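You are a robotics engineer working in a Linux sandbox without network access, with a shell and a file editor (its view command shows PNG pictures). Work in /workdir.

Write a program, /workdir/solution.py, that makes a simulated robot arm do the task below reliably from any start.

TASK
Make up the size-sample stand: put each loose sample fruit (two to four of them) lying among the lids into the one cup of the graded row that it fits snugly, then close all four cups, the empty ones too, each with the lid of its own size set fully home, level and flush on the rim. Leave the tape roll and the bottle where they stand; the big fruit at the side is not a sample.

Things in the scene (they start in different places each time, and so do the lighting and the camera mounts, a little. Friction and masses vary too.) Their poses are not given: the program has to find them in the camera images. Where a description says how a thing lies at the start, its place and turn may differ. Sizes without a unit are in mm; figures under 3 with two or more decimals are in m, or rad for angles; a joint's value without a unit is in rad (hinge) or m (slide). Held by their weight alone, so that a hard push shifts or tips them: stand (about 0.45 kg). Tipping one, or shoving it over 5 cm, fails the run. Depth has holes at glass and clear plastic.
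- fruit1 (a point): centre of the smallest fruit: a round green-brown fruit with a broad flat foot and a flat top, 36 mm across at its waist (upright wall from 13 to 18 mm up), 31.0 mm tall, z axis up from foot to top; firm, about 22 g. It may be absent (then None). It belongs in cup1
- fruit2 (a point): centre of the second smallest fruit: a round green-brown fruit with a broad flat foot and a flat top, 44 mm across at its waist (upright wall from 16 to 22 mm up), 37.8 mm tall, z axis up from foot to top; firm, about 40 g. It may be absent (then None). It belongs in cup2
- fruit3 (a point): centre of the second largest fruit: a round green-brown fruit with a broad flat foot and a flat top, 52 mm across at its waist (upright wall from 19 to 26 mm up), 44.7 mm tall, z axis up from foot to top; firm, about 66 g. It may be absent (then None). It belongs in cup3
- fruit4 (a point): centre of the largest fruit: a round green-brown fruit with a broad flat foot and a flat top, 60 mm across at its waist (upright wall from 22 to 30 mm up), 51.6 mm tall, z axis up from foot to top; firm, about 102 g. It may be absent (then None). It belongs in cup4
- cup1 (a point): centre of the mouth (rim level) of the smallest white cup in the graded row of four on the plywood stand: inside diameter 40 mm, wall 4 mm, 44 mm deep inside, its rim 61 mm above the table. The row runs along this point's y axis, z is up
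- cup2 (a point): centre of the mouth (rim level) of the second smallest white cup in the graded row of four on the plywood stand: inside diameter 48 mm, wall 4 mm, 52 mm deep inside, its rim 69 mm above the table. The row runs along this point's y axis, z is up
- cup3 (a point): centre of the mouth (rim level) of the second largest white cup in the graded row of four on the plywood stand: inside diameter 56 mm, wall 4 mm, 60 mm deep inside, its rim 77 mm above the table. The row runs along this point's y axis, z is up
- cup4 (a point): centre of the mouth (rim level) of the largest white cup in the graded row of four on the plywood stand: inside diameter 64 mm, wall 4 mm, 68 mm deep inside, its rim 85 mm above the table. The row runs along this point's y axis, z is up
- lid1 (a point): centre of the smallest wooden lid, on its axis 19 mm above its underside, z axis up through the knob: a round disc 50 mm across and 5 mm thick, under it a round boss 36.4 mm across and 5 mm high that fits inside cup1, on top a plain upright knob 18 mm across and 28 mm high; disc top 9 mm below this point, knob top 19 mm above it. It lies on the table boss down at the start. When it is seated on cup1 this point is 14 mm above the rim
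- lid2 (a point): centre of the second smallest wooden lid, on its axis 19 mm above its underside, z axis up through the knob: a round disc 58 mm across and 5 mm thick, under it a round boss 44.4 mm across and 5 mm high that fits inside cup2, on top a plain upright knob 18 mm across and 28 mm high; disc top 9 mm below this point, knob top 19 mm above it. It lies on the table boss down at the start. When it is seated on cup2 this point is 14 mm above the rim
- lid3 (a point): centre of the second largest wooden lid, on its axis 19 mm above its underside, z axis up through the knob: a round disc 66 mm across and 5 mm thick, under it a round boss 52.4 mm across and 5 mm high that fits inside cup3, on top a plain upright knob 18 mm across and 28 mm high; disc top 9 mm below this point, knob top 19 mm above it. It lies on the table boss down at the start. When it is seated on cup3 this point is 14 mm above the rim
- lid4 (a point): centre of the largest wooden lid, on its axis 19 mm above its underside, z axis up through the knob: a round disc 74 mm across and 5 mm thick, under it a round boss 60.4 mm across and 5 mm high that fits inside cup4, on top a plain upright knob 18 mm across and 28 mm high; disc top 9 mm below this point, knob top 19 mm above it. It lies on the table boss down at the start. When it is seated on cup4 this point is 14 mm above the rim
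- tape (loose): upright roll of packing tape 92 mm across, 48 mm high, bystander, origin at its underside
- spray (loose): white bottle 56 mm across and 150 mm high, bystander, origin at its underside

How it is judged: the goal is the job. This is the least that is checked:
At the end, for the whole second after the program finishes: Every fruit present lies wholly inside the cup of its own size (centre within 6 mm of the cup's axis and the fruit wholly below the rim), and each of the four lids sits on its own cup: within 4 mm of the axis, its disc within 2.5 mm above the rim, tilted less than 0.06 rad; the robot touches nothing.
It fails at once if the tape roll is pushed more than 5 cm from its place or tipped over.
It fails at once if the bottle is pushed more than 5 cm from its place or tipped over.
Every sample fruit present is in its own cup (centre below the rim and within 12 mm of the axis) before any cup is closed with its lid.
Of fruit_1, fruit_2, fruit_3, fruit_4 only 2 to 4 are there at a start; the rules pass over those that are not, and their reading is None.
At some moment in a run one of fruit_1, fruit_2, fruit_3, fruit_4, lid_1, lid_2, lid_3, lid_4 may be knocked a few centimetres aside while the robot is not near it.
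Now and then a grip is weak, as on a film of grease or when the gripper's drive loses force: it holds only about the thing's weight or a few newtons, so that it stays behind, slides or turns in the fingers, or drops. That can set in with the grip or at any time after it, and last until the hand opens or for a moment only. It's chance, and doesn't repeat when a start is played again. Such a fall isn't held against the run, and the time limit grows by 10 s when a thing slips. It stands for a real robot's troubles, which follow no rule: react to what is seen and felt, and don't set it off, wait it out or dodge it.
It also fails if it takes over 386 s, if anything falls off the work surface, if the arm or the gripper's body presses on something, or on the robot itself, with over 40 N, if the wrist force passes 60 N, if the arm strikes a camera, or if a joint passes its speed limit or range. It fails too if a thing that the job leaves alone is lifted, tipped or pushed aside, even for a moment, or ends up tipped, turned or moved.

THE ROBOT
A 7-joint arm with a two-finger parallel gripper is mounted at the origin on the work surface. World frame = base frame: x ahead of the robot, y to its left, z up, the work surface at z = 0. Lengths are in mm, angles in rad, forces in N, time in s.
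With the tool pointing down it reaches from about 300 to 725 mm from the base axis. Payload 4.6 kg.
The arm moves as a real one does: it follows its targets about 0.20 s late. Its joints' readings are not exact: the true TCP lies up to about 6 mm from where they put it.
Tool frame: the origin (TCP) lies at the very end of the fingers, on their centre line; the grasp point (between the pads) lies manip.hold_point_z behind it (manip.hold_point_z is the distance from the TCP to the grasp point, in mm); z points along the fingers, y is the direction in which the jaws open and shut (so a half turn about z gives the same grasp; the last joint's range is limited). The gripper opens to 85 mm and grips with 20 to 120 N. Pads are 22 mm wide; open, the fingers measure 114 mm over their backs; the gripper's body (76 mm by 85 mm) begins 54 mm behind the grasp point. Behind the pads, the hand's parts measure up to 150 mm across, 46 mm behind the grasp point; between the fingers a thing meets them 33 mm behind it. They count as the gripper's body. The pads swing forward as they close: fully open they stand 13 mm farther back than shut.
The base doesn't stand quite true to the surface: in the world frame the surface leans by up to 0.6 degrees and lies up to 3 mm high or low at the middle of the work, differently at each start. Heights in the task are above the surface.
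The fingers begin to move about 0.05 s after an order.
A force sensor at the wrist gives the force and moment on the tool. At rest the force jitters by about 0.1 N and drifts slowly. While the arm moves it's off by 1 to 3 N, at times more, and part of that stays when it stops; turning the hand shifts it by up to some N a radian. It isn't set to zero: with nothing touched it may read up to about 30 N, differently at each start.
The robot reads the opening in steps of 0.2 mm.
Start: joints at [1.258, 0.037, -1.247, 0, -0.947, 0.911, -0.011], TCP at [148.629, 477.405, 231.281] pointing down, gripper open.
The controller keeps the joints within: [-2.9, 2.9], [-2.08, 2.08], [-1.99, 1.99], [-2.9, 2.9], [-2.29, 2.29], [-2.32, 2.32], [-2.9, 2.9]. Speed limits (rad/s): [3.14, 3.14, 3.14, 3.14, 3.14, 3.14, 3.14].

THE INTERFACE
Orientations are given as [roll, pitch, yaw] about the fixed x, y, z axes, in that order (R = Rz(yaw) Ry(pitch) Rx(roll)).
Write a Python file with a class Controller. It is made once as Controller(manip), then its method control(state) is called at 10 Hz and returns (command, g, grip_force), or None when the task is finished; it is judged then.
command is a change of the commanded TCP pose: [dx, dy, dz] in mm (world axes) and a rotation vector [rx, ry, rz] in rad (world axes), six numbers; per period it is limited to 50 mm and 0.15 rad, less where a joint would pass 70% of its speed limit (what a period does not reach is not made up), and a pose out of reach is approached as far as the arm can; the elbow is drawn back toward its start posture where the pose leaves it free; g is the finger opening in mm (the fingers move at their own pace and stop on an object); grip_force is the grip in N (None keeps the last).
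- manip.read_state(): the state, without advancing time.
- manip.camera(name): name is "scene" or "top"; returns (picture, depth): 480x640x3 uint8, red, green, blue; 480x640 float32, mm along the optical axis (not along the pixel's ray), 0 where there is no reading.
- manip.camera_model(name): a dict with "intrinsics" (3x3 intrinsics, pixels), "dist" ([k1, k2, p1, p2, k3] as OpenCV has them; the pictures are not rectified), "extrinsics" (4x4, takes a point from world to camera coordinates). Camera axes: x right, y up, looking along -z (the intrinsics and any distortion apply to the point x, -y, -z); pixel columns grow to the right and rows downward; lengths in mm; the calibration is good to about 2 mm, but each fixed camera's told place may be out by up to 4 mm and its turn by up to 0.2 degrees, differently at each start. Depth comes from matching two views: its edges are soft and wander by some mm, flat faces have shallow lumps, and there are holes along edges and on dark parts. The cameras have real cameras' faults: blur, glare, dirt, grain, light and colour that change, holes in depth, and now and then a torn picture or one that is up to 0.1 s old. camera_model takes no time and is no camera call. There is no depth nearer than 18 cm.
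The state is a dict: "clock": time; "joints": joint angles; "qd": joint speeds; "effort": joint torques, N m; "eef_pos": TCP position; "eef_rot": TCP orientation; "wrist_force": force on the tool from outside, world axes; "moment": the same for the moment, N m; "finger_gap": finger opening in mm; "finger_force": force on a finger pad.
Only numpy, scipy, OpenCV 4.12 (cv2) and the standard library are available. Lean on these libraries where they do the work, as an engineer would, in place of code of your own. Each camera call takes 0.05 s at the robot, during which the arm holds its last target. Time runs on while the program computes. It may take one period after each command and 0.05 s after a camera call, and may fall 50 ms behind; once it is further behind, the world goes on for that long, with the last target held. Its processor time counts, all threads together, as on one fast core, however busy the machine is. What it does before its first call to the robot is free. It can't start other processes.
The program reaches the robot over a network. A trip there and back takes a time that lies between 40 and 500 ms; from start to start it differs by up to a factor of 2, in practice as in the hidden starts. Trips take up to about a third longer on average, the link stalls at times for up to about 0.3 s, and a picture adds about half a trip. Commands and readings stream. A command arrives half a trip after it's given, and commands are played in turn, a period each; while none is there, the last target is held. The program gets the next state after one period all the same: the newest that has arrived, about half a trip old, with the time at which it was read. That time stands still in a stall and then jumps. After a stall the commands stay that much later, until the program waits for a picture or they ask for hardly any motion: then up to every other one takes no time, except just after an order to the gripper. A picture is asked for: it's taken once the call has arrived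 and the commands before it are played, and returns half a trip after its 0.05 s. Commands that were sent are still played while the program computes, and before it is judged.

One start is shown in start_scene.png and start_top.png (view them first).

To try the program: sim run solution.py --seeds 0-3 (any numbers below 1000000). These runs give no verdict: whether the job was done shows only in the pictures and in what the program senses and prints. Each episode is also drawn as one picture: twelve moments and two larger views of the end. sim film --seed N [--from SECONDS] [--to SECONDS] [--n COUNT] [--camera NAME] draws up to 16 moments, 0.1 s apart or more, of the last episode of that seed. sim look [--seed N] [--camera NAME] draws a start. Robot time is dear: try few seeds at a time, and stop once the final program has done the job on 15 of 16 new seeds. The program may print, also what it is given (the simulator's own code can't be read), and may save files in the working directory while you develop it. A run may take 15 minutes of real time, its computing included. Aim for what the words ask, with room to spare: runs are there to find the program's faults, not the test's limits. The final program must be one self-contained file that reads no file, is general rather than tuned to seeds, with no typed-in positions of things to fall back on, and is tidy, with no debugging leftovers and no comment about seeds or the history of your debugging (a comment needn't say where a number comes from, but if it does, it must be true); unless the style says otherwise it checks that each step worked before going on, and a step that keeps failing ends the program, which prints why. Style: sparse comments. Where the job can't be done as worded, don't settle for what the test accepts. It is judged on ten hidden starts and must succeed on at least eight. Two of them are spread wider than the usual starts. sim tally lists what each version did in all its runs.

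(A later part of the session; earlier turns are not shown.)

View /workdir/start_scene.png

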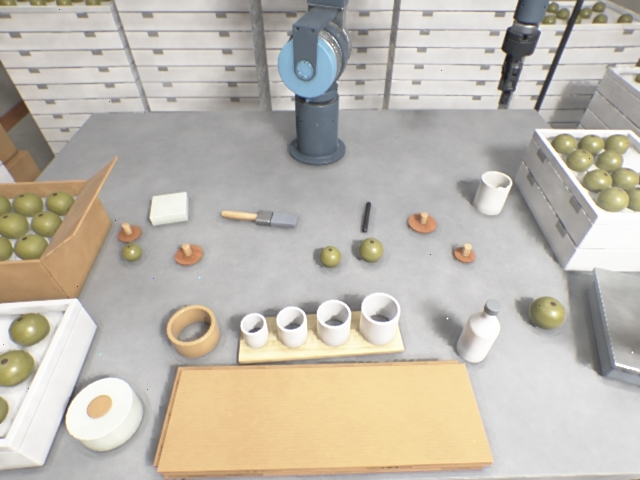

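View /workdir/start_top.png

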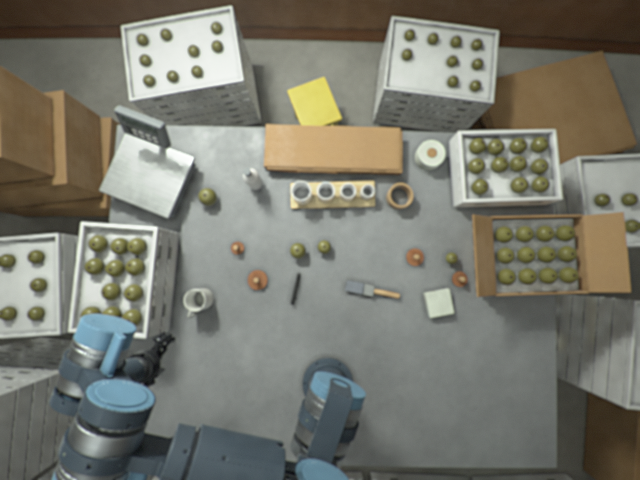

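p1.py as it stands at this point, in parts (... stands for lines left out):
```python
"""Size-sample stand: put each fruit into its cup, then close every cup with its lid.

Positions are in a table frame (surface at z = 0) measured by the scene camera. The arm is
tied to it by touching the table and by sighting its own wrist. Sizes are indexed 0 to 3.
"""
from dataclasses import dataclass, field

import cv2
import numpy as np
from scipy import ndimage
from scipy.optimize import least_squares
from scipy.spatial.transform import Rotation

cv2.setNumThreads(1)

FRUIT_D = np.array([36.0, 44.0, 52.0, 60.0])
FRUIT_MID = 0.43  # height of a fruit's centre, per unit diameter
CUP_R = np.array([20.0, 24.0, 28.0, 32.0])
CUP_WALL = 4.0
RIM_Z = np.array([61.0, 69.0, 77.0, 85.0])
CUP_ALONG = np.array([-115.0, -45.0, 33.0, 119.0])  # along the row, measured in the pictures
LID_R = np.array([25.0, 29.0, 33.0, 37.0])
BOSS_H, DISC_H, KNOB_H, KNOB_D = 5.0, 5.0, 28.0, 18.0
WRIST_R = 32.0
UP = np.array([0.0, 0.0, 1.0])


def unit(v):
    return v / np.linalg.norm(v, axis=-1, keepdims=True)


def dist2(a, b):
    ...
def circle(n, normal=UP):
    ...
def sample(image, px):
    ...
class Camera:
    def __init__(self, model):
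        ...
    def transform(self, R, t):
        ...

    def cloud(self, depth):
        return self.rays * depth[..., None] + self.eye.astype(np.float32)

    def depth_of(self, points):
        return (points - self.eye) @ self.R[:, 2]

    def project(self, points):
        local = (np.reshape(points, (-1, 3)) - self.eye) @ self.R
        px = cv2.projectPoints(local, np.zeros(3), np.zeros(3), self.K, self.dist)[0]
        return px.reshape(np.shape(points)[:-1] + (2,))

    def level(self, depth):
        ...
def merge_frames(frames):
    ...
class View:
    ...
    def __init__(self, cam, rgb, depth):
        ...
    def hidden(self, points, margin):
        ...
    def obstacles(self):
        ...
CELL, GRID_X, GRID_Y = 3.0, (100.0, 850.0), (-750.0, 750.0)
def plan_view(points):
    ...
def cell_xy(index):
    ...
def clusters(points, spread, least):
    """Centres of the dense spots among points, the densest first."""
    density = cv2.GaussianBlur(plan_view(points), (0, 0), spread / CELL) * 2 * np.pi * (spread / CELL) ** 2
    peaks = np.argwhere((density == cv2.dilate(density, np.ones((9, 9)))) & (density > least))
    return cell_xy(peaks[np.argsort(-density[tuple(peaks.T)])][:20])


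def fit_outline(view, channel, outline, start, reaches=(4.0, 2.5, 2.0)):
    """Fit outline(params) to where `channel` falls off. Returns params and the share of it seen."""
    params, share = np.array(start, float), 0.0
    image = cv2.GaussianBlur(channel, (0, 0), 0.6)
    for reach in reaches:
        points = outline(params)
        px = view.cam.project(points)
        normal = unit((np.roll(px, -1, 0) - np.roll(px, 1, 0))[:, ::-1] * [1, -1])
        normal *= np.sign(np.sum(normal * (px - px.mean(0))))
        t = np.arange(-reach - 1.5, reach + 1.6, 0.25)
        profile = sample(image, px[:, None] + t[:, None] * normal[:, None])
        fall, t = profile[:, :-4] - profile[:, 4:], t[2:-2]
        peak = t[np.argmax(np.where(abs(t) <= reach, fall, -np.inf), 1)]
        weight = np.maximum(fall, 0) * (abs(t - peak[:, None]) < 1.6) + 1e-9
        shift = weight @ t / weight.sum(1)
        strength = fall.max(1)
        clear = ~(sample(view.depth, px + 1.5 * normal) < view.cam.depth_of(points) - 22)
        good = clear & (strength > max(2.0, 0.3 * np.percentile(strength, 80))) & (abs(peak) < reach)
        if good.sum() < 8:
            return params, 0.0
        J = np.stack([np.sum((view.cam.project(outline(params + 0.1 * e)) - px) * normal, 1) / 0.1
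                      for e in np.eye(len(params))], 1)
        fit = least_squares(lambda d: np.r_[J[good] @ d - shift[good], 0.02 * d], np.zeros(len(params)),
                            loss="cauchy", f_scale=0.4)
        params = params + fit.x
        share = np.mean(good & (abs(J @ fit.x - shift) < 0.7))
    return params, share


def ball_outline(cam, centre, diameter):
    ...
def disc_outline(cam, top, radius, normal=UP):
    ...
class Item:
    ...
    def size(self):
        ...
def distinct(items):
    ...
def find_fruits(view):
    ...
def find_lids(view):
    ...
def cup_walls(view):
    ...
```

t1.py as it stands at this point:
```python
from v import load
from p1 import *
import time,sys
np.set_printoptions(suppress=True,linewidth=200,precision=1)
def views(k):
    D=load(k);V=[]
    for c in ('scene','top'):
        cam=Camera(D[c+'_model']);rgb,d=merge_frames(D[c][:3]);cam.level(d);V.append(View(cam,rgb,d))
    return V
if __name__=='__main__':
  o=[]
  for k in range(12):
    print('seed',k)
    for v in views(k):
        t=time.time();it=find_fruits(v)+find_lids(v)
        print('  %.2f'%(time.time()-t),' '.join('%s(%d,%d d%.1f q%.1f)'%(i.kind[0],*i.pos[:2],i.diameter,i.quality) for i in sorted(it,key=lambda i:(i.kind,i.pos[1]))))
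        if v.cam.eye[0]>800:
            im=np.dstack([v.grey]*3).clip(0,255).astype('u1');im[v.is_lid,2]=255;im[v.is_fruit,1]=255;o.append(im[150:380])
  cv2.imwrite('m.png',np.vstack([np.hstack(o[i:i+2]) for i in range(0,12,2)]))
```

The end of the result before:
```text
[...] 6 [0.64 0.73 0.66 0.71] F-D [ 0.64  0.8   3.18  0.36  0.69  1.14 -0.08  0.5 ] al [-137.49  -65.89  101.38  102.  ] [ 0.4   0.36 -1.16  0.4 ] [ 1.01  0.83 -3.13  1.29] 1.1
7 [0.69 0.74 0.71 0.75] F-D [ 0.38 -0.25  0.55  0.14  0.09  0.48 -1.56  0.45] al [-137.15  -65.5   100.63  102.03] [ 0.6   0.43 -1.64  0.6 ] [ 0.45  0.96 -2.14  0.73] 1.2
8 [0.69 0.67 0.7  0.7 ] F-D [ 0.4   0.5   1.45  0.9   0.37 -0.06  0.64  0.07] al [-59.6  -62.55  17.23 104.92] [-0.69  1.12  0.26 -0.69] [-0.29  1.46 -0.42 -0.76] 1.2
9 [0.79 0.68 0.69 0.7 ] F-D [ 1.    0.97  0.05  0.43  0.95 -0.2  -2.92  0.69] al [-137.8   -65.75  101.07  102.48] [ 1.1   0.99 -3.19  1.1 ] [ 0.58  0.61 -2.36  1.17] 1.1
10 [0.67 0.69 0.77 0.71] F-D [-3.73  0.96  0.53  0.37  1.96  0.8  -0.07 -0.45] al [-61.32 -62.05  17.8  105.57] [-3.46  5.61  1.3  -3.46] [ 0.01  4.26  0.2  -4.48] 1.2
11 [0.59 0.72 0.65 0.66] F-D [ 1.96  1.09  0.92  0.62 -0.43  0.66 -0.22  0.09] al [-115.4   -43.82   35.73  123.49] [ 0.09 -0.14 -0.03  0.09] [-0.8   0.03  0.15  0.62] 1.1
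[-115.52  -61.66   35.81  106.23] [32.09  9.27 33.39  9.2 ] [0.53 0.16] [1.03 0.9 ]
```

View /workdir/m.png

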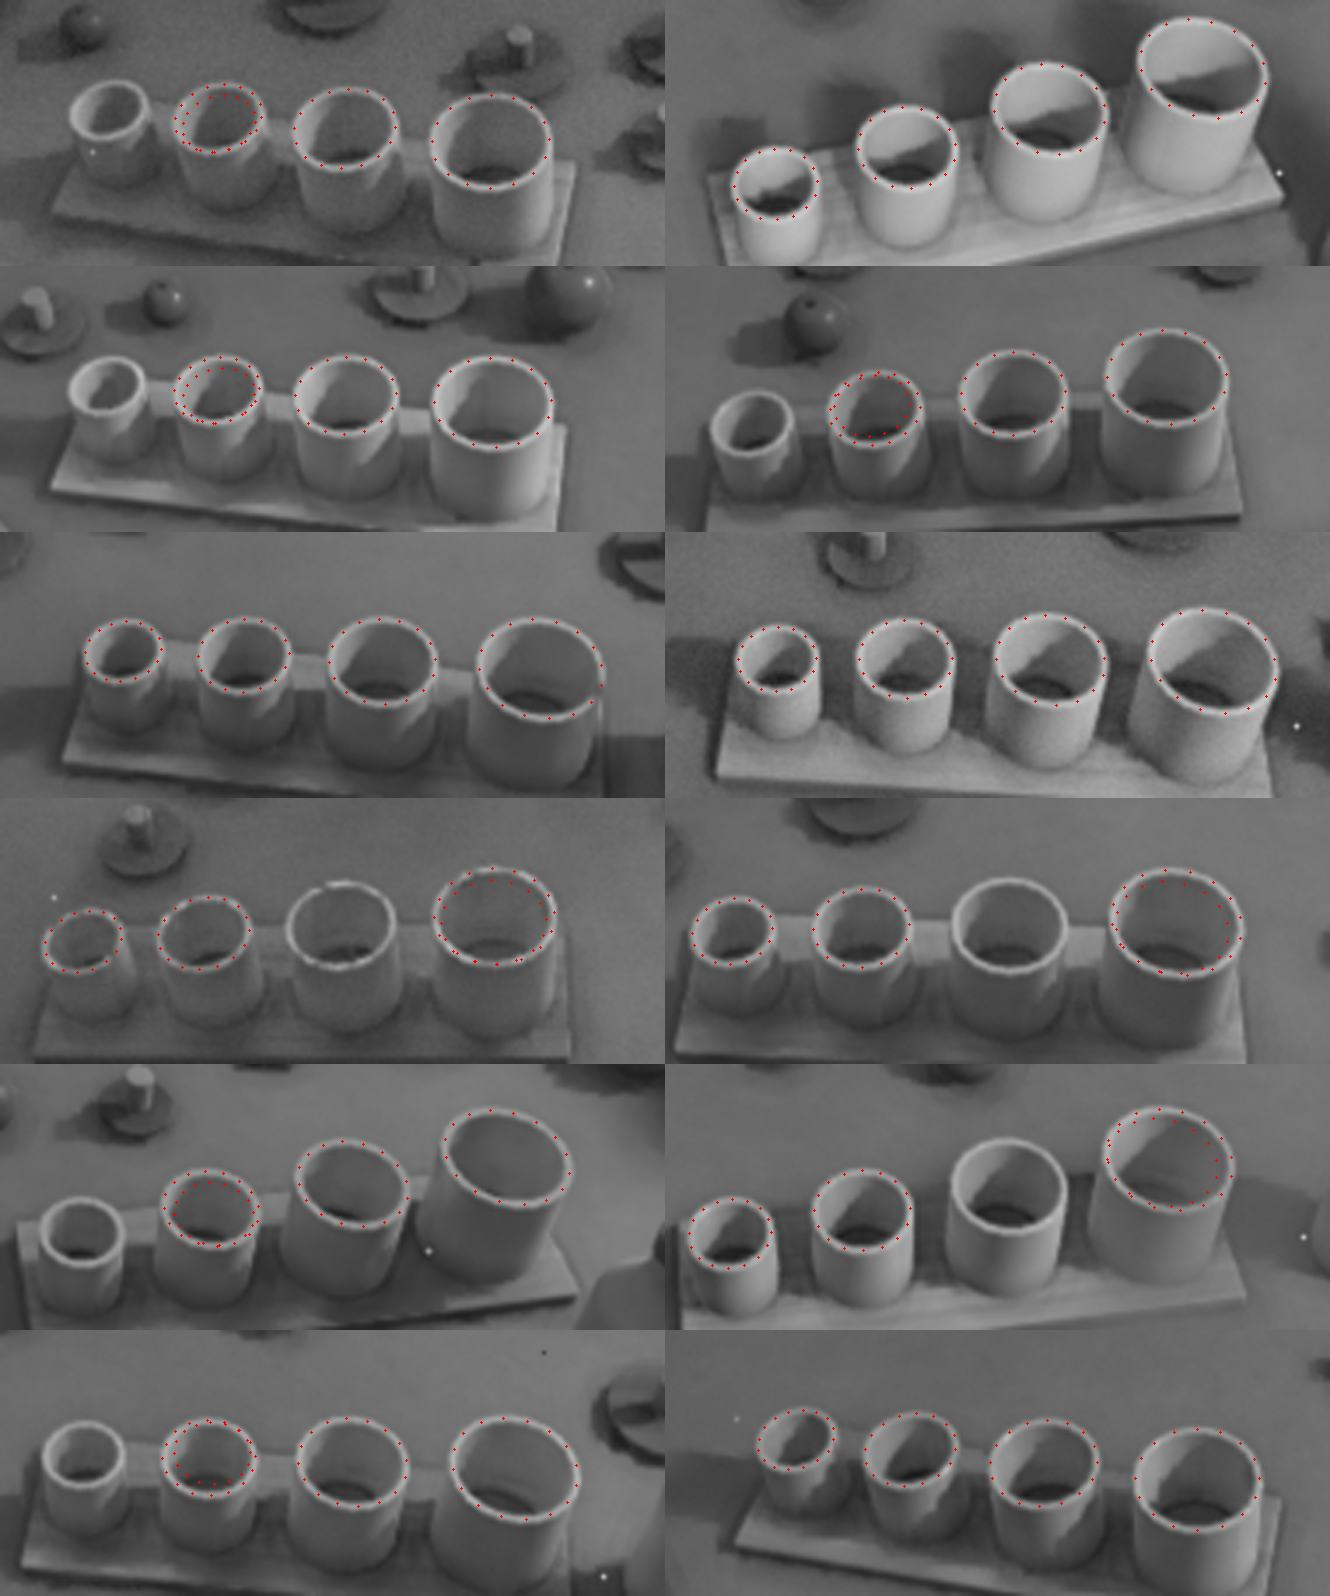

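```bash
cd /workdir; python3 - <<'E'
s=open('p1.py').read()
s=s.replace("np.array([-115.0, -45.0, 33.0, 119.0])","np.array([-116.0, -44.0, 36.0, 124.0])")
s=s.replace("from scipy.spatial.transform import Rotation\n","from scipy.spatial.transform import Rotation\nfrom scipy.special import erf\n")
s=s.replace("WRIST_R = 32.0\n","""WRIST_R, WRIST_SPAN = 31.0, (195.0, 290.0)  # the plain tube behind the gripper
SENSOR_BACK = 190.0  # force sensor to TCP
""")
s=s[:s.index("def fit_outline")]
s+='''def outline_normals(px):
    normal = unit((np.roll(px, -1, 0) - np.roll(px, 1, 0))[:, ::-1] * [1, -1])
    return normal * np.sign(np.sum(normal * (px - px.mean(0))))


def fit_outline(view, channel, outline, start, reaches=(4.0, 2.5, 2.0)):
    """Fit outline(params) to where `channel` falls off. Returns params and the share of it seen."""
    params, share = np.array(start, float), 0.0
    image = cv2.GaussianBlur(channel, (0, 0), 0.6)
    for reach in reaches:
        points = outline(params)
        px = view.cam.project(points)
        normal = outline_normals(px)
        t = np.arange(-reach - 1.5, reach + 1.6, 0.25)
        profile = sample(image, px[:, None] + t[:, None] * normal[:, None])
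        fall, t = profile[:, :-4] - profile[:, 4:], t[2:-2]
        peak = t[np.argmax(np.where(abs(t) <= reach, fall, -np.inf), 1)]
        weight = np.maximum(fall, 0) * (abs(t - peak[:, None]) < 1.6) + 1e-9
        shift = weight @ t / weight.sum(1) + EDGE_INSET
        strength = fall.max(1)
        clear = ~(sample(view.depth, px + 1.5 * normal) < view.cam.depth_of(points) - 22)
        good = clear & (strength > max(2.0, 0.3 * np.percentile(strength, 80))) & (abs(peak) < reach)
        if good.sum() < 8:
            return params, 0.0
        J = np.stack([np.sum((view.cam.project(outline(params + 0.1 * e)) - px) * normal, 1) / 0.1
                      for e in np.eye(len(params))], 1)
        fit = least_squares(lambda d: np.r_[J[good] @ d - shift[good], 0.02 * d], np.zeros(len(params)),
                            loss="cauchy", f_scale=0.4)
        params = params + fit.x
        share = np.mean(good & (abs(J @ fit.x - shift) < 0.7))
    return params, share


def disc_outline(cam, top, radius, normal=UP):
    """Silhouette of a lid's disc whose upper face is centred on `top`."""
    ring = circle(64, normal)
    facing = np.clip(0.5 + 2 * ring @ unit(cam.eye - top), 0, 1)[:, None]
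    return top + radius * ring - 0.7 * DISC_H * facing * normal


@dataclass
class Item:
    kind: str
    pos: np.ndarray  # fruit: its centre; lid: centre of the disc's upper face
    diameter: float
    quality: float
    normal: np.ndarray = field(default_factory=lambda: UP)
    from_top: bool = False

    @property
    def size(self):
        return int(np.argmin(abs((FRUIT_D if self.kind == "fruit" else 2 * LID_R) - self.diameter)))

    @property
    def name(self):
        return f"{self.kind}{self.size + 1}"


def distinct(items):
    kept = []
    for item in items:
        if all(dist2(item.pos, k.pos) > 27 or k.kind != item.kind for k in kept):
            kept.append(item)
    return kept


def fit_fruit(view, centre, diameter):
    """The outline gives the line of sight and the size; depth gives the range."""
    cam = view.cam
    sight = unit(cam.eye - centre)
    ring = circle(48, sight)
    across = ring[[0, 12]]
    distance = np.linalg.norm(cam.eye - centre)
    dark_edge = 0.45 * distance / cam.K[0, 0]
    p, share = fit_outline(view, view.green, lambda p: centre + p[:2] @ across + (0.49 * p[2] - dark_edge) * ring,
                           [0, 0, diameter])
    centre = centre + p[:2] @ across
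    face = centre + 0.15 * p[2] * ring
    ranges = sample(view.depth, cam.project(face)) / cam.depth_of(face) * distance
    if np.isfinite(ranges).sum() < 6:
        return Item("fruit", centre, p[2], 0.0)
    scale = (np.nanmedian(ranges) + 0.44 * p[2]) / distance
    return Item("fruit", cam.eye + scale * (centre - cam.eye), scale * p[2], share)


def find_fruits(view):
    cloud = view.P[view.work & view.is_fruit & (view.z > 16) & (view.z < 85)]
    found = []
    for xy in clusters(cloud, 9, 5):
        diameter = np.clip((np.percentile(cloud[dist2(cloud, xy) < 24, 2], 92) + 1) / 0.86, 34, 72)
        near = cloud[dist2(cloud, xy) < 0.6 * diameter]
        middle = near.mean(0)
        fruit = fit_fruit(view, middle + 0.33 * diameter * unit(middle - view.cam.eye), diameter)
        fruit = fit_fruit(view, fruit.pos, np.clip(fruit.diameter, 30, 80))
        lift = fruit.pos[2] - FRUIT_MID * fruit.diameter
        if fruit.quality > 0.35 and 30 < fruit.diameter < 64.5 and -7 < lift < 26:
            if lift < 6:
                fruit.pos = view.cam.at_height(fruit.pos, FRUIT_MID * fruit.diameter)
            found.append(fruit)
    return distinct(sorted(found, key=lambda i: -i.quality))


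def find_lids(view):
    """Lids that lie flat on the table."""
    height = BOSS_H + DISC_H
    cloud = view.P[view.work & view.is_lid & (abs(view.z - height) < 7)]
    tall = view.P[view.work & (view.z > 19) & (view.z < 48)]
    found = []
    for xy in clusters(cloud, 16, 12):
        near = cloud[dist2(cloud, xy) < 42]
        xy, radius = near[:, :2].mean(0), np.clip(np.percentile(dist2(near, near.mean(0)), 90), 25, 37)
        (x, y, r), share = fit_outline(
            view, view.red, lambda p: disc_outline(view.cam, np.r_[p[:2], height], p[2]), np.r_[xy, radius])
        if share > 0.35 and 21 < r < 41 and np.sum(dist2(tall, [x, y]) < 12) >= 4:
            found.append(Item("lid", np.array([x, y, height]), 2 * r, share))
    return distinct(sorted(found, key=lambda i: -i.quality))


def fit_level_lid(view, top, k):
    """Where a level lid of known size and height is, and the share of its outline seen."""
    xy, share = fit_outline(view, view.red, lambda p: disc_outline(view.cam, np.r_[p, top[2]], LID_R[k]), top[:2])
    return np.r_[xy, top[2]], share


def fit_disc_face(view, top, radius, reach):
    """Plane through the lid-coloured points around `top`: a point on it and its normal, or None."""
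    inner = cv2.erode(view.is_lid.astype(np.uint8), np.ones((3, 3))) > 0
    p = view.P[inner & view.solid].astype(float)
    p = p[(dist2(p, top) < radius + 6) & (dist2(p, top) > 14) & (abs(p[:, 2] - top[2]) < reach)]
    if len(p) < 25:
        return None
    middle = np.median(p, 0)
    A = np.c_[p[:, :2] - middle[:2], np.ones(len(p))]
    c = least_squares(lambda c: A @ c - p[:, 2], [0, 0, middle[2]], loss="cauchy", f_scale=1.0).x
    return np.r_[middle[:2], c[2]], unit(np.r_[-c[:2], 1])


def find_row(view):
    """Rough cup centres, from the ring-shaped walls in the depth picture."""
    walls = view.P[view.work & ~view.is_lid & ~view.is_fruit & (view.z > 30) & (view.z < 90)]
    a = np.arange(-15, 16) * CELL
    radius = np.hypot(a[:, None], a)
    scores = []
    for r, z in zip(CUP_R + CUP_WALL / 2, RIM_Z):
        ring, hollow = abs(radius - r) < 3.2, radius < r - 7
        grid = np.minimum(plan_view(walls[abs(walls[:, 2] - z + 10) < 15]), 1)
        scores.append(cv2.filter2D(grid, -1, ring / ring.sum() - hollow / hollow.sum()))
    cells = np.argwhere(scores[3] > 0.6 * scores[3].max())
    angle = np.radians(np.arange(0, 360, 0.7))
    along = np.c_[np.cos(angle), np.sin(angle)]
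    rows = cells[:, None, None] + along[:, None] * (CUP_ALONG - CUP_ALONG[3])[:, None] / CELL
    total = sum(sample(s, rows[:, :, k, ::-1]) for k, s in enumerate(scores))
    if total.max() < 1.4:
        return None
    return np.c_[cell_xy(rows[np.unravel_index(total.argmax(), total.shape)]), RIM_Z]


def fit_cup(view, centre, k):
    """Centre of an open cup's mouth: first from its wall's depth, then from its rim in the picture."""
    wall = view.P[view.solid & ~view.is_fruit & (view.z > 24) & (view.z < RIM_Z[k] - 5)]
    wall = wall[dist2(wall, centre) < CUP_R[k] + 14]
    facing = unit(wall[:, :2] - centre[:2]) @ unit(view.cam.eye[:2] - centre[:2])
    wall, radius = wall[abs(facing) > 0.35], CUP_R[k] + CUP_WALL * (facing[abs(facing) > 0.35] > 0)
    if len(wall) < 40:
        return None
    rough = least_squares(lambda c: dist2(wall, c) - radius, centre[:2], loss="cauchy").x
    centre, ring, t = np.r_[rough, RIM_Z[k]], circle(96), np.arange(-3.5, 3.6, 0.5)
    for _ in range(2):
        points = centre + (CUP_R[k] + CUP_WALL / 2) * ring
        px = view.cam.project(points)
        normal = outline_normals(px)
        J = np.stack([np.sum((view.cam.project(points + e) - px) * normal, 1) for e in np.eye(3)[:2]], 1)
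        half = CUP_WALL / 2 * np.sum(J * ring[:, :2], 1, keepdims=True)
        profile = sample(view.grey, px[:, None] + t[:, None] * normal[:, None])[..., None]

        def misfit(d):
            u = t - (J @ d[:2])[:, None]
            A = np.stack([np.ones_like(u), erf((u - half) / d[2]), erf((u + half) / d[2])], -1)
            At = A.transpose(0, 2, 1)
            return (A @ np.linalg.solve(At @ A + 1e-6 * np.eye(3), At @ profile) - profile).ravel()

        centre[:2] += least_squares(misfit, [0, 0, 1.1], loss="soft_l1", f_scale=5,
                                    bounds=([-4, -4, 0.5], [4, 4, 3])).x[:2]
    return centre if dist2(centre, rough) < 4.5 else None


def holds_fruit(view, cup, k):
    p = view.P[view.is_fruit & view.solid]
    p = p[(dist2(p, cup) < CUP_R[k] - 5) & (p[:, 2] > 24)]
    return len(p) >= 6 and cup[2] - 26 < np.percentile(p[:, 2], 75) < cup[2] - 5


def hand_rotation(yaw, lean=0.0):
    """Tool pointing down, jaws along y at yaw 0; `lean` tips the wrist back about the jaws' axis."""
    return Rotation.from_euler("xyz", [np.pi, -lean, yaw])


def hand_distance(points, tcp, rotation, opening):
    """Distance of points from the space the hand sweeps when it comes in along its axis."""
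    local = (points - tcp) @ rotation.as_matrix()
    across, along, back = abs(local[:, 0]), abs(local[:, 1]), -local[:, 2]
    half = opening / 2
    width = np.interp(back, [0, 30, 42, 65], [half + 11, half + 15, half + 34, 64 + 0.13 * opening])
    outside = np.maximum(across - np.interp(back, [28, 40], [11, 20]), along - width)
    fingers = np.maximum(outside, -back)
    palm = np.maximum(np.hypot(across, along) - 43, 73 - back)
    return np.minimum(fingers, palm)


def finger_setback(gap):
    """How far behind the TCP the fingertips stand at this opening."""
    return 57.0 * (0.995 - np.sqrt(1 - ((gap / 2 - 5.6) / 57.0) ** 2))


class StepFailed(Exception):
    pass


class GiveUp(Exception):
    pass


class Arm:
    """Motions in the table frame, as generators that yield one command a period."""

    def __init__(self, state, frame, origin):
        self.state, self.frame, self.origin = state, frame, origin
        self.goal, self.rotation = self.pos, self.measured_rotation
        self.opening, self.grip_force, self.held_gap = 85.0, 40.0, None

    @property
    def pos(self):
        return self.frame.inv().apply(self.state["eef_pos"] - self.origin)

    @property
    def measured_rotation(self):
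        return self.frame.inv() * Rotation.from_euler("xyz", self.state["eef_rot"])

    @property
    def wrench(self):
        return np.r_[self.state["wrist_force"], self.state["moment"]]

    @property
    def gap(self):
        return self.state["finger_gap"]

    def relabel(self, error):
        """The TCP has been found to be `error` away from where it was thought to be."""
        self.origin = self.origin - self.frame.apply(error)
        self.goal = self.goal + error

    def step(self, goal=None, rotation=None):
        goal = self.goal if goal is None else np.array(goal, float)
        rotation = self.rotation if rotation is None else rotation
        turn = (rotation * self.rotation.inv()).as_rotvec()
        command = self.frame.apply([goal - self.goal, turn]).ravel()
        self.goal, self.rotation = goal, rotation
        yield command, self.opening, self.grip_force
        if self.held_gap is not None and self.gap < 0.55 * self.held_gap:
            self.held_gap = None
            raise StepFailed("it slipped out of the fingers")

    def wait(self, periods):
        for _ in range(periods):
            yield from self.step()

    def move(self, goal, rotation=None, speed=320.0):
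        start, first = self.goal, self.rotation
        last = first if rotation is None else rotation
        angles, turned = first.as_euler("xyz"), last.as_euler("xyz") - first.as_euler("xyz")
        turned[0] = (turned[0] + np.pi) % (2 * np.pi) - np.pi
        length = np.linalg.norm(goal - start)
        time = max(1.5 * length / speed, np.sqrt(6 * length / 1000), 1.5 * np.linalg.norm(turned) / 1.2)
        for t in np.linspace(0, 1, max(int(np.ceil(time * 10)), 1) + 1)[1:]:
            t = t * t * (3 - 2 * t)
            yield from self.step(start + t * (goal - start), Rotation.from_euler("xyz", angles + t * turned))

    def settle(self, tolerance=0.6):
        """Wait for the arm to arrive, making up once or twice for what it was unable to follow."""
        goal, rotation = self.goal, self.rotation
        rest = self.wrench
        for _ in range(3):
            for _ in range(22):
                yield from self.step()
                askew = (self.measured_rotation * rotation.inv()).magnitude()
                if np.linalg.norm(self.pos - goal) < tolerance and askew < 0.01:
                    return
            if np.linalg.norm(self.wrench[:3] - rest[:3]) > 10:
                raise StepFailed("the hand is blocked")
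            self.goal, self.rotation = self.pos, self.measured_rotation
            yield from self.move(goal, rotation, 100)
        raise StepFailed("the arm cannot reach its goal")

    def feel_down(self, depth, speed, back_off):
        """Descend until something is touched. Returns None, or the TCP and the load at the touch."""
        readings = []
        for _ in range(3):
            yield from self.step()
            readings.append(self.wrench)
        rest, floor, idle = np.mean(readings, 0), self.goal[2] - depth, 0
        while (self.wrench - rest)[2] < 2.0:
            idle += self.goal[2] <= floor
            if idle > 10:
                return None
            yield from self.step(np.r_[self.goal[:2], max(floor, self.goal[2] - speed / 10)])
        touch, load = self.pos, self.wrench - rest
        yield from self.step(np.r_[self.goal[:2], touch[2] + back_off])
        for _ in range(6):
            load = max(load, self.wrench - rest, key=lambda w: w[2])
            yield from self.step()
        return touch, load

    def close(self, force):
        start, self.opening, self.grip_force = self.gap, 0.0, force
        gaps = []
        for _ in range(30):
            yield from self.step()
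            gaps.append((self.state["clock"], self.gap))
            if len(gaps) > 2 and self.gap < start - 2 and abs(gaps[-3][1] - self.gap) < 0.5 \\
                    and gaps[-1][0] - gaps[-3][0] > 0.15:
                break

    def open(self, opening):
        self.opening, self.held_gap = min(opening, 85.0), None
        for _ in range(20):
            yield from self.step()
            if abs(self.gap - self.opening) < 2:
                break


class Controller:
    def __init__(self, manip):
        self.manip = manip
        self.scene, self.top = Camera(manip.camera_model("scene")), Camera(manip.camera_model("top"))
        self.arm = self.cups = None
        self.items, self.obstacles = [], np.zeros((0, 3))
        self.samples, self.filled, self.closed = set(), set(), set()
        self.job = self.run()

    def control(self, state):
        self.state = state
        if self.arm:
            self.arm.state = state
        try:
            return next(self.job, None)
        except GiveUp as reason:
            print(f"Stopped: {reason}")
            return None

    def say(self, text):
        print(f"{self.state['clock']:6.1f} s  {text}")

    # Looking

    def frames(self, name):
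        return merge_frames([self.manip.camera(name) for _ in range(3)])

    def look(self):
        yield from self.arm.settle()
        return View(self.scene, *self.frames("scene"))

    def set_up(self):
        scene, top = self.frames("scene"), self.frames("top")
        (frame, origin), (top_frame, _) = self.scene.level(scene[1]), self.top.level(top[1])
        self.arm = Arm(self.state, Rotation.from_matrix([frame, top_frame]).mean(), origin)
        self.arm.origin = origin + (frame - self.arm.frame.as_matrix()) @ [500, 0, 0]
        self.arm.goal = self.arm.pos
        self.park = self.arm.pos
        scene = View(self.scene, *scene)
        self.cups = find_row(scene)
        if self.cups is None:
            raise GiveUp("the row of cups is not to be seen")
        self.take_stock(scene, top)

    def survey(self):
        yield from self.travel(self.park, hand_rotation(0.5))
        scene = yield from self.look()
        self.take_stock(scene, self.frames("top"))

    def take_stock(self, scene, top_frames):
        self.track_cups(scene)
        top = View(self.top, *top_frames)
        items, extra = (find_fruits(v) + find_lids(v) for v in (scene, top))
        pairs = [(b.pos[:2], a.pos[:2]) for a in items for b in extra
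                 if a.name == b.name and dist2(a.pos, b.pos) < 20 and a.quality > 0.7]
        if pairs:
            shift = np.r_[np.median([a - b for b, a in pairs], 0), 0]
            self.top.transform(np.eye(3), shift)
            top = View(self.top, *top_frames)
            for item in extra:
                item.pos = item.pos + shift
        for item in extra:
            item.from_top = True
        ranked = sorted(items + extra, key=lambda i: -i.quality + 0.45 * i.from_top)
        self.items = [i for i in distinct(ranked) if self.is_loose(i)]
        self.obstacles = self.without_hand(np.vstack([scene.obstacles(), top.obstacles()]))
        self.samples |= {i.size for i in self.items if i.kind == "fruit"}
        self.filled = {k for k in range(4) if (k in self.filled if k in self.closed else
                                               any(holds_fruit(v, self.cups[k], k) for v in (scene, top)))}
        self.closed = {k for k in self.closed if self.is_seated(scene, k)}
        self.say(f"loose: {' '.join(sorted(i.name for i in self.items)) or 'nothing'}")

    def is_loose(self, item):
        return np.all(dist2(self.cups, item.pos) > CUP_R + 8)

    def is_seated(self, view, k):
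        top, share = fit_level_lid(view, self.cups[k] + DISC_H * UP, k)
        return share > 0.4 and dist2(top, self.cups[k]) < 3.2

    def track_cups(self, view):
        fits = {k: fit_cup(view, self.cups[k], k) for k in range(4) if k not in self.closed}
        fits = {k: c for k, c in fits.items() if c is not None and dist2(c, self.cups[k]) < 12}
        if fits:
            moved = np.median([c - self.cups[k] for k, c in fits.items()], 0)
            self.cups = np.array([fits.get(k, self.cups[k] + moved) for k in range(4)])

    def without_hand(self, points):
        near = hand_distance(points, self.arm.pos, self.arm.rotation, 85.0) < 22
        return points[~near & (points[:, 2] < 290)]

    def update_obstacles(self, view):
        old = self.obstacles
        gone = sample(view.depth, view.cam.project(old)) > view.cam.depth_of(old) + 8
        points = np.vstack([old[~gone | (old[:, 2] > 125)], self.without_hand(view.obstacles())])
        self.obstacles = points[np.unique(np.floor(points / 4) @ [1e6, 1e3, 1], return_index=True)[1]]

    def sight_wrist(self, view):
        """Tie the arm's horizontal position to the camera's, from the wrist tube's depth."""
        R = self.arm.rotation.as_matrix()
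        local = (view.P[view.solid & (view.z > 150)] - self.arm.pos) @ R
        local = local[(-local[:, 2] > WRIST_SPAN[0]) & (-local[:, 2] < WRIST_SPAN[1])
                      & (dist2(local, [0, 0]) < WRIST_R + 18)]
        if len(local) > 150:
            off = least_squares(lambda c: dist2(local, c) - WRIST_R, [0, 0], loss="cauchy").x
            self.arm.relabel(np.r_[np.linalg.solve(R[:2, :2].T, off), 0])

    # Moving

    def clearance(self, points, tcp, rotation, opening):
        near = points[dist2(points, tcp) < 260]
        distance = hand_distance(near, tcp, rotation, opening)
        return np.partition(np.r_[distance, [99.0] * 4], 3)[3]

    def safe_height(self, a, b, hang):
        """Lowest TCP height at which the hand and what hangs from it pass from a to b."""
        p, way = self.obstacles, (b - a)[:2]
        t = np.clip((p[:, :2] - a[:2]) @ way / max(way @ way, 1e-6), 0, 1)
        aside = dist2(p, a[:2] + t[:, None] * way)
        need = np.where(aside < 52, p[:, 2] + hang + 18, np.where(aside < 92, p[:, 2] - 20, 0))
        return np.partition(np.r_[need, [hang + 40.0] * 4], -4)[-4]

    def travel(self, goal, rotation, hang=0.0, via=None):
        """Back out along the tool axis, cross at a safe height and come in along the tool axis."""
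        arm = self.arm

        def raised(p, turn, z):
            axis = turn.apply(UP)
            return p + axis * (max(z, p[2]) - p[2]) / axis[2]

        start, z = arm.goal, min(arm.goal[2], goal[2])
        while True:
            route = [raised(start, arm.rotation, z), raised(goal, rotation, z)]
            if via is not None:
                route.insert(1, np.r_[via[:2], route[1][2]])
            if z >= max(self.safe_height(a, b, hang) for a, b in zip(route, route[1:])) or z > 300:
                break
            z += 8
        yield from arm.move(route[0], speed=220)
        for point in route[1:]:
            yield from arm.move(point, rotation)
        yield from arm.move(goal, speed=200)

    def free_spot(self, near):
        """The point on the table nearest to `near` with room for a lid and the hand."""
        room = ndimage.distance_transform_edt(cv2.blur(plan_view(self.obstacles), (3, 3)) < 0.3) * CELL
        xy = cell_xy(np.indices(room.shape).reshape(2, -1).T)
        usable = (xy[:, 0] > 330) & (xy[:, 0] < self.cups[:, 0].min() - 60) & (abs(xy[:, 1]) < 330)
        cost = dist2(xy, near) + 20 * np.maximum(0, 70 - room.ravel()) + 1e6 * ~usable
        return np.r_[xy[cost.argmin()], 0]

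    def touch_table(self):
        arm = self.arm
        spot = self.free_spot(self.cups.mean(0))
        arm.opening = 0.0
        yield from self.travel(spot + 70 * UP, hand_rotation(0))
        view = yield from self.look()
        self.sight_wrist(view)
        self.update_obstacles(view)
        spot = self.free_spot(spot)
        yield from self.travel(spot + 15 * UP, arm.rotation)
        yield from arm.settle()
        touch = yield from arm.feel_down(30, 3.0, 3.0)
        if touch is None:
            raise GiveUp("the table is not where the cameras show it")
        arm.relabel(-touch[0][2] * UP)

    # Picking

    def plan_grasp(self, item):
        """TCP, rotation and opening for the grasp with the most room, upright and square if possible."""
        if item.kind == "fruit":
            width, point, reach_past = FRUIT_D[item.size], item.pos, 7.0
            own = np.linalg.norm(self.obstacles - item.pos, axis=1) < width / 2 + 8
        else:
            width, point, reach_past = KNOB_D, item.pos + 17 * item.normal, 10.0
            rel = self.obstacles - item.pos
            height = rel @ item.normal
            radial = np.linalg.norm(rel - height[:, None] * item.normal, axis=1)
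            own = ((radial < item.diameter / 2 + 5) & (abs(height) < 12)) | ((radial < 24) & (height < 40))
        others = self.obstacles[~own & (dist2(self.obstacles, point) < 260)]
        upright = Rotation.align_vectors(item.normal, UP)[0]
        bearing = np.arctan2(point[1], point[0])
        best = None
        for lean in np.radians([0, 8, 15, 22, 29]):
            for yaw in np.radians(np.arange(-135, 136, 15)):
                for spare in (22.0, 12.0) if abs(yaw - bearing) < 2.3 else ():
                    rotation = upright * hand_rotation(yaw, lean)
                    tcp = point + rotation.apply(UP) * (reach_past + finger_setback(width))
                    room = self.clearance(others, tcp, rotation, width + spare)
                    score = min(room, 16) - 14 * lean - 1.2 * abs(yaw) + 0.35 * spare
                    if best is None or score > best[0]:
                        best = score, room, tcp, rotation, width + spare, lean
            if best[1] >= 16:
                break
        if best[1] < -2:
            raise StepFailed("there is no room for the fingers")
        return best[2:]

    def pick(self, item):
        """Grasp the item; returns it as last seen, and the hand's lean."""
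        arm = self.arm
        for _ in range(3):
            tcp, rotation, opening, lean = self.plan_grasp(item)
            arm.opening = opening
            yield from self.travel(tcp - 75 * rotation.apply(UP), rotation)
            view = yield from self.look()
            self.sight_wrist(view)
            self.track_cups(view)
            self.update_obstacles(view)
            seen = find_fruits(view) if item.kind == "fruit" else find_lids(view)
            seen = [s for s in seen if s.size == item.size and s.quality > 0.6 and self.is_loose(s)]
            before = item
            if seen:
                item = min(seen, key=lambda s: dist2(s.pos, before.pos))
            elif np.sum(dist2(self.obstacles, item.pos) < 14) < 3:
                raise StepFailed("it is no longer there")
            if dist2(item.pos, before.pos) < 12:
                break
            self.say(f"{item.name} has moved")
        tcp, rotation, opening, lean = self.plan_grasp(item)
        arm.opening = opening
        yield from arm.move(tcp - 75 * rotation.apply(UP), rotation)
        yield from arm.move(tcp - 12 * rotation.apply(UP), speed=110)
        yield from arm.move(tcp, speed=40)
        yield from arm.settle(1.0)
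        yield from arm.close(GRIP_FORCE)
        if item.kind == "fruit":
            item.diameter = arm.gap
        if abs(arm.gap - (FRUIT_D[item.size] if item.kind == "fruit" else KNOB_D)) > 3.5:
            raise StepFailed(f"the fingers closed to {arm.gap:.0f} mm")
        arm.held_gap = arm.gap
        self.obstacles = self.obstacles[(dist2(self.obstacles, item.pos) > item.diameter / 2 + 8)
                                        | (self.obstacles[:, 2] > item.pos[2] + 40)]
        return item, lean

    def carry_to_cup(self, item, lean, height):
        """Bring item.pos to `height` over its cup, passing over no other cup."""
        arm, k = self.arm, item.size
        cup = self.cups[k]
        in_hand = arm.rotation.inv().apply(item.pos - arm.goal)
        along = unit(self.cups[3] - self.cups[0])[:2]
        along *= np.sign(along[1])
        row_yaw = np.arctan2(-along[0], along[1])
        others = self.obstacles[(dist2(self.obstacles, cup) > CUP_R[k] + 12) & (self.obstacles[:, 2] > cup[2])]

        def pose(yaw):
            rotation = hand_rotation(yaw, lean)
            return cup + height * UP - rotation.apply(in_hand), rotation

        def score(yaw):
            tcp, rotation = pose(yaw)
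            return min(self.clearance(others, tcp - 18 * UP, rotation, arm.gap + 12), 10) - 6 * abs(yaw - row_yaw)

        tcp, rotation = pose(max(row_yaw + np.radians(np.arange(-60, 61, 15)), key=score))
        hang = 14 + (FRUIT_MID * item.diameter if item.kind == "fruit" else 8)
        yield from arm.move(arm.goal - 15 * arm.rotation.apply(UP), speed=60)
        yield from arm.wait(4)
        yield from self.travel(tcp, rotation, hang, via=cup[:2] + 95 * np.array([-along[1], along[0]]))
        return cup + height * UP

    def withdraw(self, opening):
        yield from self.arm.open(opening)
        yield from self.arm.move(self.arm.goal - 40 * self.arm.rotation.apply(UP), speed=120)

    def put_down(self, below):
        """Set the held thing, which reaches `below` under the TCP, on a free spot of the table."""
        arm = self.arm
        spot = self.free_spot(arm.goal)
        yield from self.travel(spot + (below + 10) * UP, arm.rotation, below)
        yield from arm.settle()
        yield from arm.feel_down(20, 3.0, 0.5)
        yield from self.withdraw(arm.gap + 16)

    # The job

    def place_fruit(self, item):
        arm = self.arm
        item, lean = yield from self.pick(item)
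        k = item.size
        self.samples.add(k)
        expected = yield from self.carry_to_cup(item, lean, FRUIT_MID * FRUIT_D[k] + 16)
        view = yield from self.look()
        fruit = fit_fruit(view, expected, FRUIT_D[k])
        if fruit.quality > 0.25 and dist2(fruit.pos, expected) < 12:
            yield from arm.move(arm.goal + (self.cups[k] - fruit.pos) * [1, 1, 0])
        tips = arm.goal[2] + finger_setback(arm.gap) - 11 * np.sin(lean)
        yield from arm.move(arm.goal - max(0.0, tips - RIM_Z[k] - 12) * UP, speed=40)
        yield from arm.settle()
        tips = arm.goal[2] + finger_setback(arm.gap) - 11 * np.sin(lean)
        arm.held_gap = None
        yield from arm.feel_down(tips - RIM_Z[k] - 3, 5.0, 0.5)
        yield from self.withdraw(arm.gap + 12)
        view = yield from self.look()
        if not holds_fruit(view, self.cups[k], k):
            raise StepFailed("it is not to be seen in its cup")
        self.filled.add(k)

    def place_lid(self, item):
        arm = self.arm
        item, lean = yield from self.pick(item)
        k, thickness = item.size, BOSS_H + DISC_H
        top = yield from self.carry_to_cup(item, lean, thickness + 16)
        cup = self.cups[k]
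        view = yield from self.look()
        face = fit_disc_face(view, top, LID_R[k], 24)
        if face is None:
            raise StepFailed("the lid is not to be seen in the hand")
        if abs(face[0][2] - top[2]) > 3:
            top[2] = face[0][2]
        top, share = fit_level_lid(view, top, k)
        if share < 0.3 or face[1][2] < np.cos(0.2):
            yield from self.put_down(arm.goal[2] - top[2] + thickness + 6)
            raise StepFailed("the lid has turned in the fingers")

        # Touching the rim off centre tells the lid's height exactly, which the camera needs.
        aside = 5.0 * unit(arm.rotation.apply([0, 1, 0]))
        yield from arm.move(arm.goal + cup + (thickness + 5) * UP + aside - top, speed=60)
        yield from arm.settle()
        touch = yield from arm.feel_down(11, 2.5, 1.5)
        if touch is None:
            raise StepFailed("the lid does not meet the rim")
        on_rim = touch[0][2]
        yield from arm.move(arm.goal - aside)
        top = cup + (thickness + 1.5) * UP
        for _ in range(3):
            view = yield from self.look()
            top, share = fit_level_lid(view, top, k)
            error = (cup - top) * [1, 1, 0] * (share > 0.3)
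            yield from arm.move(arm.goal + error)
            top = top + error
            if np.linalg.norm(error) < 3:
                break

        for _ in range(7):
            yield from arm.settle(0.4)
            touch = yield from arm.feel_down(BOSS_H + 4.5, 2.5, 0.2)
            if touch is None:
                raise StepFailed("the lid gives way in the fingers")
            (_, _, z), load = touch
            if z < on_rim - 3.6:
                break
            # The moment tells on which side the boss stands on the rim.
            sensor = -SENSOR_BACK * arm.rotation.apply(UP) + arm.goal - (top - thickness * UP)
            moment = 1000 * load[3:] + np.cross(sensor, load[:3])
            step = 1.6 * unit(np.array([moment[1], -moment[0], 0]))
            self.say(f"{item.name} stands on the rim; shifting it")
            yield from arm.move(np.r_[arm.goal[:2], on_rim + 1.5])
            yield from arm.move(arm.goal + step)
        else:
            yield from self.put_down(on_rim - RIM_Z[k])
            raise StepFailed("the lid does not go in")
        yield from self.withdraw(KNOB_D + 14)
        view = yield from self.look()
        if not self.is_seated(view, k):
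            raise StepFailed("the lid is not flush on its cup")
        self.closed.add(k)

    def recover(self):
        arm = self.arm
        arm.goal, arm.rotation = arm.goal, arm.rotation
        yield from self.withdraw(max(arm.gap + 12, 30))

    def next_item(self):
        for kind in ("fruit", "lid"):
            loose = [i for i in self.items if i.kind == kind]
            if loose:
                return min(loose, key=lambda i: (self.failures[i.name], i.size))
            if self.samples - self.filled:
                return None
        return None

    def run(self):
        self.failures = Counter()
        self.set_up()
        yield from self.touch_table()
        surveyed = True
        while True:
            item = self.next_item()
            first_lid = item is not None and item.kind == "lid" and not self.closed
            if (item is None or first_lid) and not surveyed:
                yield from self.survey()
                surveyed = True
                continue
            if item is None:
                missing = [f"fruit{k + 1}" for k in self.samples - self.filled]
                missing = missing or [f"lid{k + 1}" for k in range(4) if k not in self.closed]
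                if not missing:
                    self.say("done: every fruit is in its cup and all four cups are closed")
                    return
                self.failures["search"] += 1
                if self.failures["search"] > 2:
                    raise GiveUp(f"cannot find {', '.join(missing)}")
                surveyed = False
                continue
            name = item.name
            self.items = [i for i in self.items if i is not item]
            try:
                yield from (self.place_fruit if item.kind == "fruit" else self.place_lid)(item)
                self.say(f"{name} placed")
                surveyed = False
            except StepFailed as reason:
                self.say(f"{name}: {reason}")
                self.failures[name] += 1
                yield from self.recover()
                if self.failures[name] > 4:
                    raise GiveUp(f"{name} keeps failing: {reason}")
                yield from self.survey()
                surveyed = True
'''
s=s.replace("from dataclasses","from collections import Counter\nfrom dataclasses")
s=s.replace("UP = np","GRIP_FORCE = 50.0\nEDGE_INSET = 0.25  # px by which colour edges appear inside the true outline\nUP = np",1)
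s=s.replace("    def project(self","""    def at_height(self, point, z):
        return self.eye + (point - self.eye) * (z - self.eye[2]) / (point[2] - self.eye[2])

    def project(self""")
open('solution.py','w').write(s)
E
sed -i 's/from p1 import/from solution import/' t1.py
cat > t3.py <<'E'
from t1 import *
for k in range(12):
    v=views(k)[0];t=time.time();c=find_row(v);t1=time.time();F=np.array([fit_cup(v,c[i],i) for i in range(4)])
    print(k,'%.2f %.2f'%(t1-t,time.time()-t1),F[[0,3],:2].ravel(),np.diff(F[:,1]),dist2(F[1:],F[:-1]),dist2(F,c))
E
python3 t1.py; python3 t3.py
```

```text
seed 0
  0.17 f(407,-391 d58.2 q0.8) f(448,-295 d35.0 q0.9) f(470,415 d53.7 q0.8) f(565,439 d44.9 q0.8) l(414,-128 d73.8 q1.0) l(483,3 d65.8 q0.8) l(551,98 d50.0 q0.9) l(468,110 d57.7 q0.9)
  0.11 f(419,-389 d60.4 q1.0) f(458,-295 d36.6 q1.0) f(574,447 d39.3 q0.8) l(421,-127 d75.9 q1.0) l(491,5 d67.9 q1.0) l(559,99 d51.3 q1.0) l(476,111 d58.9 q1.0)
seed 1
  0.13 f(483,-478 d36.7 q1.0) f(487,-286 d44.4 q1.0) f(510,4 d60.2 q1.0) l(512,-391 d66.4 q0.9) l(377,270 d49.7 q0.9) l(506,307 d58.0 q0.9) l(564,387 d74.1 q1.0)
  0.19 f(479,-474 d37.8 q1.0) f(485,-281 d44.4 q1.0) f(507,11 d60.3 q1.0) l(507,-386 d67.6 q1.0) l(371,276 d52.2 q1.0) l(502,313 d59.8 q1.0) l(559,394 d76.0 q1.0)
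seed 2
  0.10 f(455,-165 d36.3 q1.0) f(463,111 d61.4 q1.0) f(466,461 d53.6 q0.9) l(556,-421 d50.2 q0.9) l(469,-253 d58.0 q0.9) l(439,10 d66.5 q0.9) l(381,179 d74.0 q1.0)
  0.12 f(461,-166 d36.7 q1.0) f(467,111 d59.8 q0.9) f(470,458 d53.3 q1.0) l(560,-422 d51.0 q1.0) l(473,-254 d58.7 q1.0) l(444,8 d68.9 q1.0) l(386,176 d75.9 q1.0)
seed 3
  0.13 f(509,-354 d60.0 q0.9) f(361,-254 d34.7 q1.0) f(532,-162 d43.5 q0.9) f(546,333 d53.3 q0.9) l(454,-161 d57.8 q0.9) l(472,115 d49.8 q0.9) l(400,189 d65.5 q0.9) l(372,359 d73.2 q0.9)
  0.09 f(510,-356 d59.8 q1.0) f(364,-257 d37.0 q1.0) f(535,-163 d44.0 q1.0) f(548,333 d50.3 q0.9) l(455,-163 d58.4 q1.0) l(474,112 d50.2 q1.0) l(402,185 d66.8 q1.0) l(375,355 d74.9 q1.0)
seed 4
  0.12 f(513,-416 d43.5 q1.0) f(480,-317 d59.4 q0.9) f(384,232 d36.5 q0.9) f(445,357 d54.2 q0.9) l(485,-209 d66.0 q0.9) l(445,-106 d57.7 q0.9) l(427,-8 d50.2 q0.9) l(513,259 d73.7 q1.0)
  0.13 f(510,-419 d44.9 q1.0) f(477,-319 d60.0 q1.0) f(384,235 d35.6 q1.0) f(446,363 d50.6 q0.8) l(483,-210 d67.4 q1.0) l(443,-107 d60.6 q1.0) l(425,-9 d51.7 q1.0) l(512,258 d75.8 q1.0)
seed 5
  0.13 f(453,-474 d61.6 q0.8) f(514,-282 d52.1 q0.9) f(455,301 d43.8 q0.9) f(506,398 d35.7 q0.8) l(398,-204 d66.6 q0.9) l(539,7 d58.2 q0.9) l(501,199 d74.1 q0.9) l(618,319 d49.4 q0.7)
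  0.09 f(450,-475 d61.1 q1.0) f(514,-281 d52.2 q1.0) f(458,305 d43.9 q1.0) f(510,405 d34.7 q1.0) l(396,-202 d67.6 q1.0) l(539,9 d58.9 q1.0) l(501,200 d75.5 q1.0) l(621,321 d50.6 q1.0)
seed 6
  0.17 f(377,-252 d51.2 q1.0) f(518,208 d60.7 q0.8) f(409,267 d35.2 q0.8) f(535,287 d44.7 q1.0) l(494,-461 d49.6 q0.8) l(498,-213 d57.9 q0.9) l(418,-164 d65.9 q0.9) l(511,459 d74.9 q0.9)
  0.19 f(375,-254 d52.2 q1.0) f(515,208 d58.8 q1.0) f(406,268 d35.5 q1.0) f(531,288 d42.8 q1.0) l(490,-461 d50.5 q1.0) l(495,-214 d60.0 q1.0) l(415,-165 d66.7 q1.0) l(594,-120 d54.0 q0.4) l(507,456 d76.0 q1.0)
seed 7
  0.11 f(476,-385 d51.2 q0.9) f(497,-253 d35.3 q1.0) f(631,264 d45.1 q0.9) f(426,370 d61.9 q0.7) l(366,-300 d65.6 q0.9) l(547,-188 d57.8 q0.9) l(503,-48 d73.8 q1.0) l(513,323 d49.1 q0.9)
  0.10 f(476,-389 d52.0 q1.0) f(498,-257 d37.2 q1.0) f(630,266 d43.0 q1.0) f(423,372 d57.3 q0.9) l(365,-303 d66.7 q1.0) l(547,-191 d58.2 q1.0) l(502,-51 d75.0 q1.0) l(511,321 d49.4 q1.0)
seed 8
  0.12 f(459,-459 d50.4 q0.9) f(539,-13 d44.0 q0.9) f(492,430 d63.3 q0.9) l(404,-147 d74.0 q1.0) l(537,85 d50.0 q0.9) l(468,183 d65.2 q0.9) l(464,289 d56.9 q0.9)
  0.12 f(457,-463 d52.4 q0.9) f(536,-13 d44.2 q1.0) f(486,434 d61.9 q0.9) l(400,-149 d75.4 q1.0) l(534,84 d50.9 q1.0) l(464,182 d67.4 q1.0) l(461,288 d59.1 q1.0)
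seed 9
  0.14 f(637,-319 d60.3 q1.0) f(525,80 d52.6 q1.0) f(591,387 d35.2 q0.6) l(418,-310 d57.9 q0.9) l(502,-44 d49.5 q0.9) l(443,185 d73.9 q1.0) l(490,380 d66.0 q0.9)
  0.10 f(644,-319 d59.4 q1.0) f(534,82 d51.6 q0.9) f(601,386 d34.2 q0.7) l(424,-310 d58.3 q1.0) l(509,-45 d50.9 q1.0) l(451,182 d75.3 q1.0)
seed 10
  0.12 f(418,-372 d43.3 q1.0) f(483,91 d36.0 q1.0) f(361,435 d55.0 q0.8) l(618,-283 d58.4 q0.9) l(467,-97 d49.6 q0.9) l(428,183 d65.5 q0.9) l(578,330 d73.9 q0.9)
  0.09 f(415,-377 d44.2 q1.0) f(482,89 d36.2 q1.0) f(359,435 d54.0 q1.0) l(615,-286 d59.3 q1.0) l(465,-100 d50.9 q1.0) l(427,179 d66.9 q1.0) l(577,325 d75.6 q1.0)
seed 11
  0.12 f(407,-286 d51.7 q1.0) f(553,312 d45.1 q0.9) l(511,-413 d65.8 q0.9) l(415,-170 d49.6 q0.9) l(508,151 d57.4 q0.9) l(454,399 d73.9 q1.0)
  0.06 f(403,-286 d51.9 q1.0) l(507,-413 d67.1 q1.0) l(410,-170 d50.7 q1.0) l(504,152 d58.0 q1.0)
0 0.03 0.06 [ 562.9 -249.1  609.5  -13.5] [70.8 78.3 86.5] [72.2 79.9 88.1] [0.2 0.3 0.6 1. ]
1 0.03 0.06 [700.2 -30.7 657.5 204.7] [70.6 78.5 86.3] [71.8 79.8 87.8] [1.6 1.3 1.3 1.3]
2 0.03 0.06 [ 571.3 -184.6  610.1   51.7] [70.7 78.9 86.7] [71.6 79.9 87.9] [0.7 1.  1.3 1.6]
3 0.03 0.06 [ 645.5 -183.1  637.    57. ] [72.  80.1 88. ] [72.1 80.1 88. ] [1.4 1.6 1.8 2.1]
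4 0.03 0.07 [623.  -93.8 662.4 142.5] [70.8 78.8 86.8] [71.7 79.9 88. ] [0.4 0.1 0.  0.1]
5 0.03 0.06 [658.8 -48.  678.9 191.3] [71.9 79.6 87.8] [72.1 79.9 88.1] [0.9 1.2 1.3 1.6]
6 0.03 0.05 [ 617.6 -223.1  628.6   16.1] [71.5 79.8 87.9] [71.6 79.9 88. ] [1.5 0.8 0.4 1. ]
7 0.03 0.06 [ 646.8 -118.6  673.4  119.1] [71.2 79.2 87.3] [71.7 79.7 87.8] [1.3 1.  0.9 1.2]
8 0.03 0.06 [676.5  40.8 649.5 278.7] [71.5 79.3 87.1] [71.9 79.8 87.7] [2.5 2.  1.6 1.6]
9 0.03 0.06 [693.1 -61.1 666.9 177.7] [71.6 79.6 87.6] [72.  80.1 88.1] [2.9 1.6 0.8 1.8]
10 0.03 0.06 [640.5 -36.7 674.2 200.6] [71.1 79.2 87. ] [71.8 80.  87.9] [1.4 1.2 1.2 1.1]
11 0.03 0.07 [ 606.6 -209.8  650.7   25. ] [70.4 78.2 86.2] [71.6 79.6 87.8] [1.6 0.9 0.6 0.5]
```

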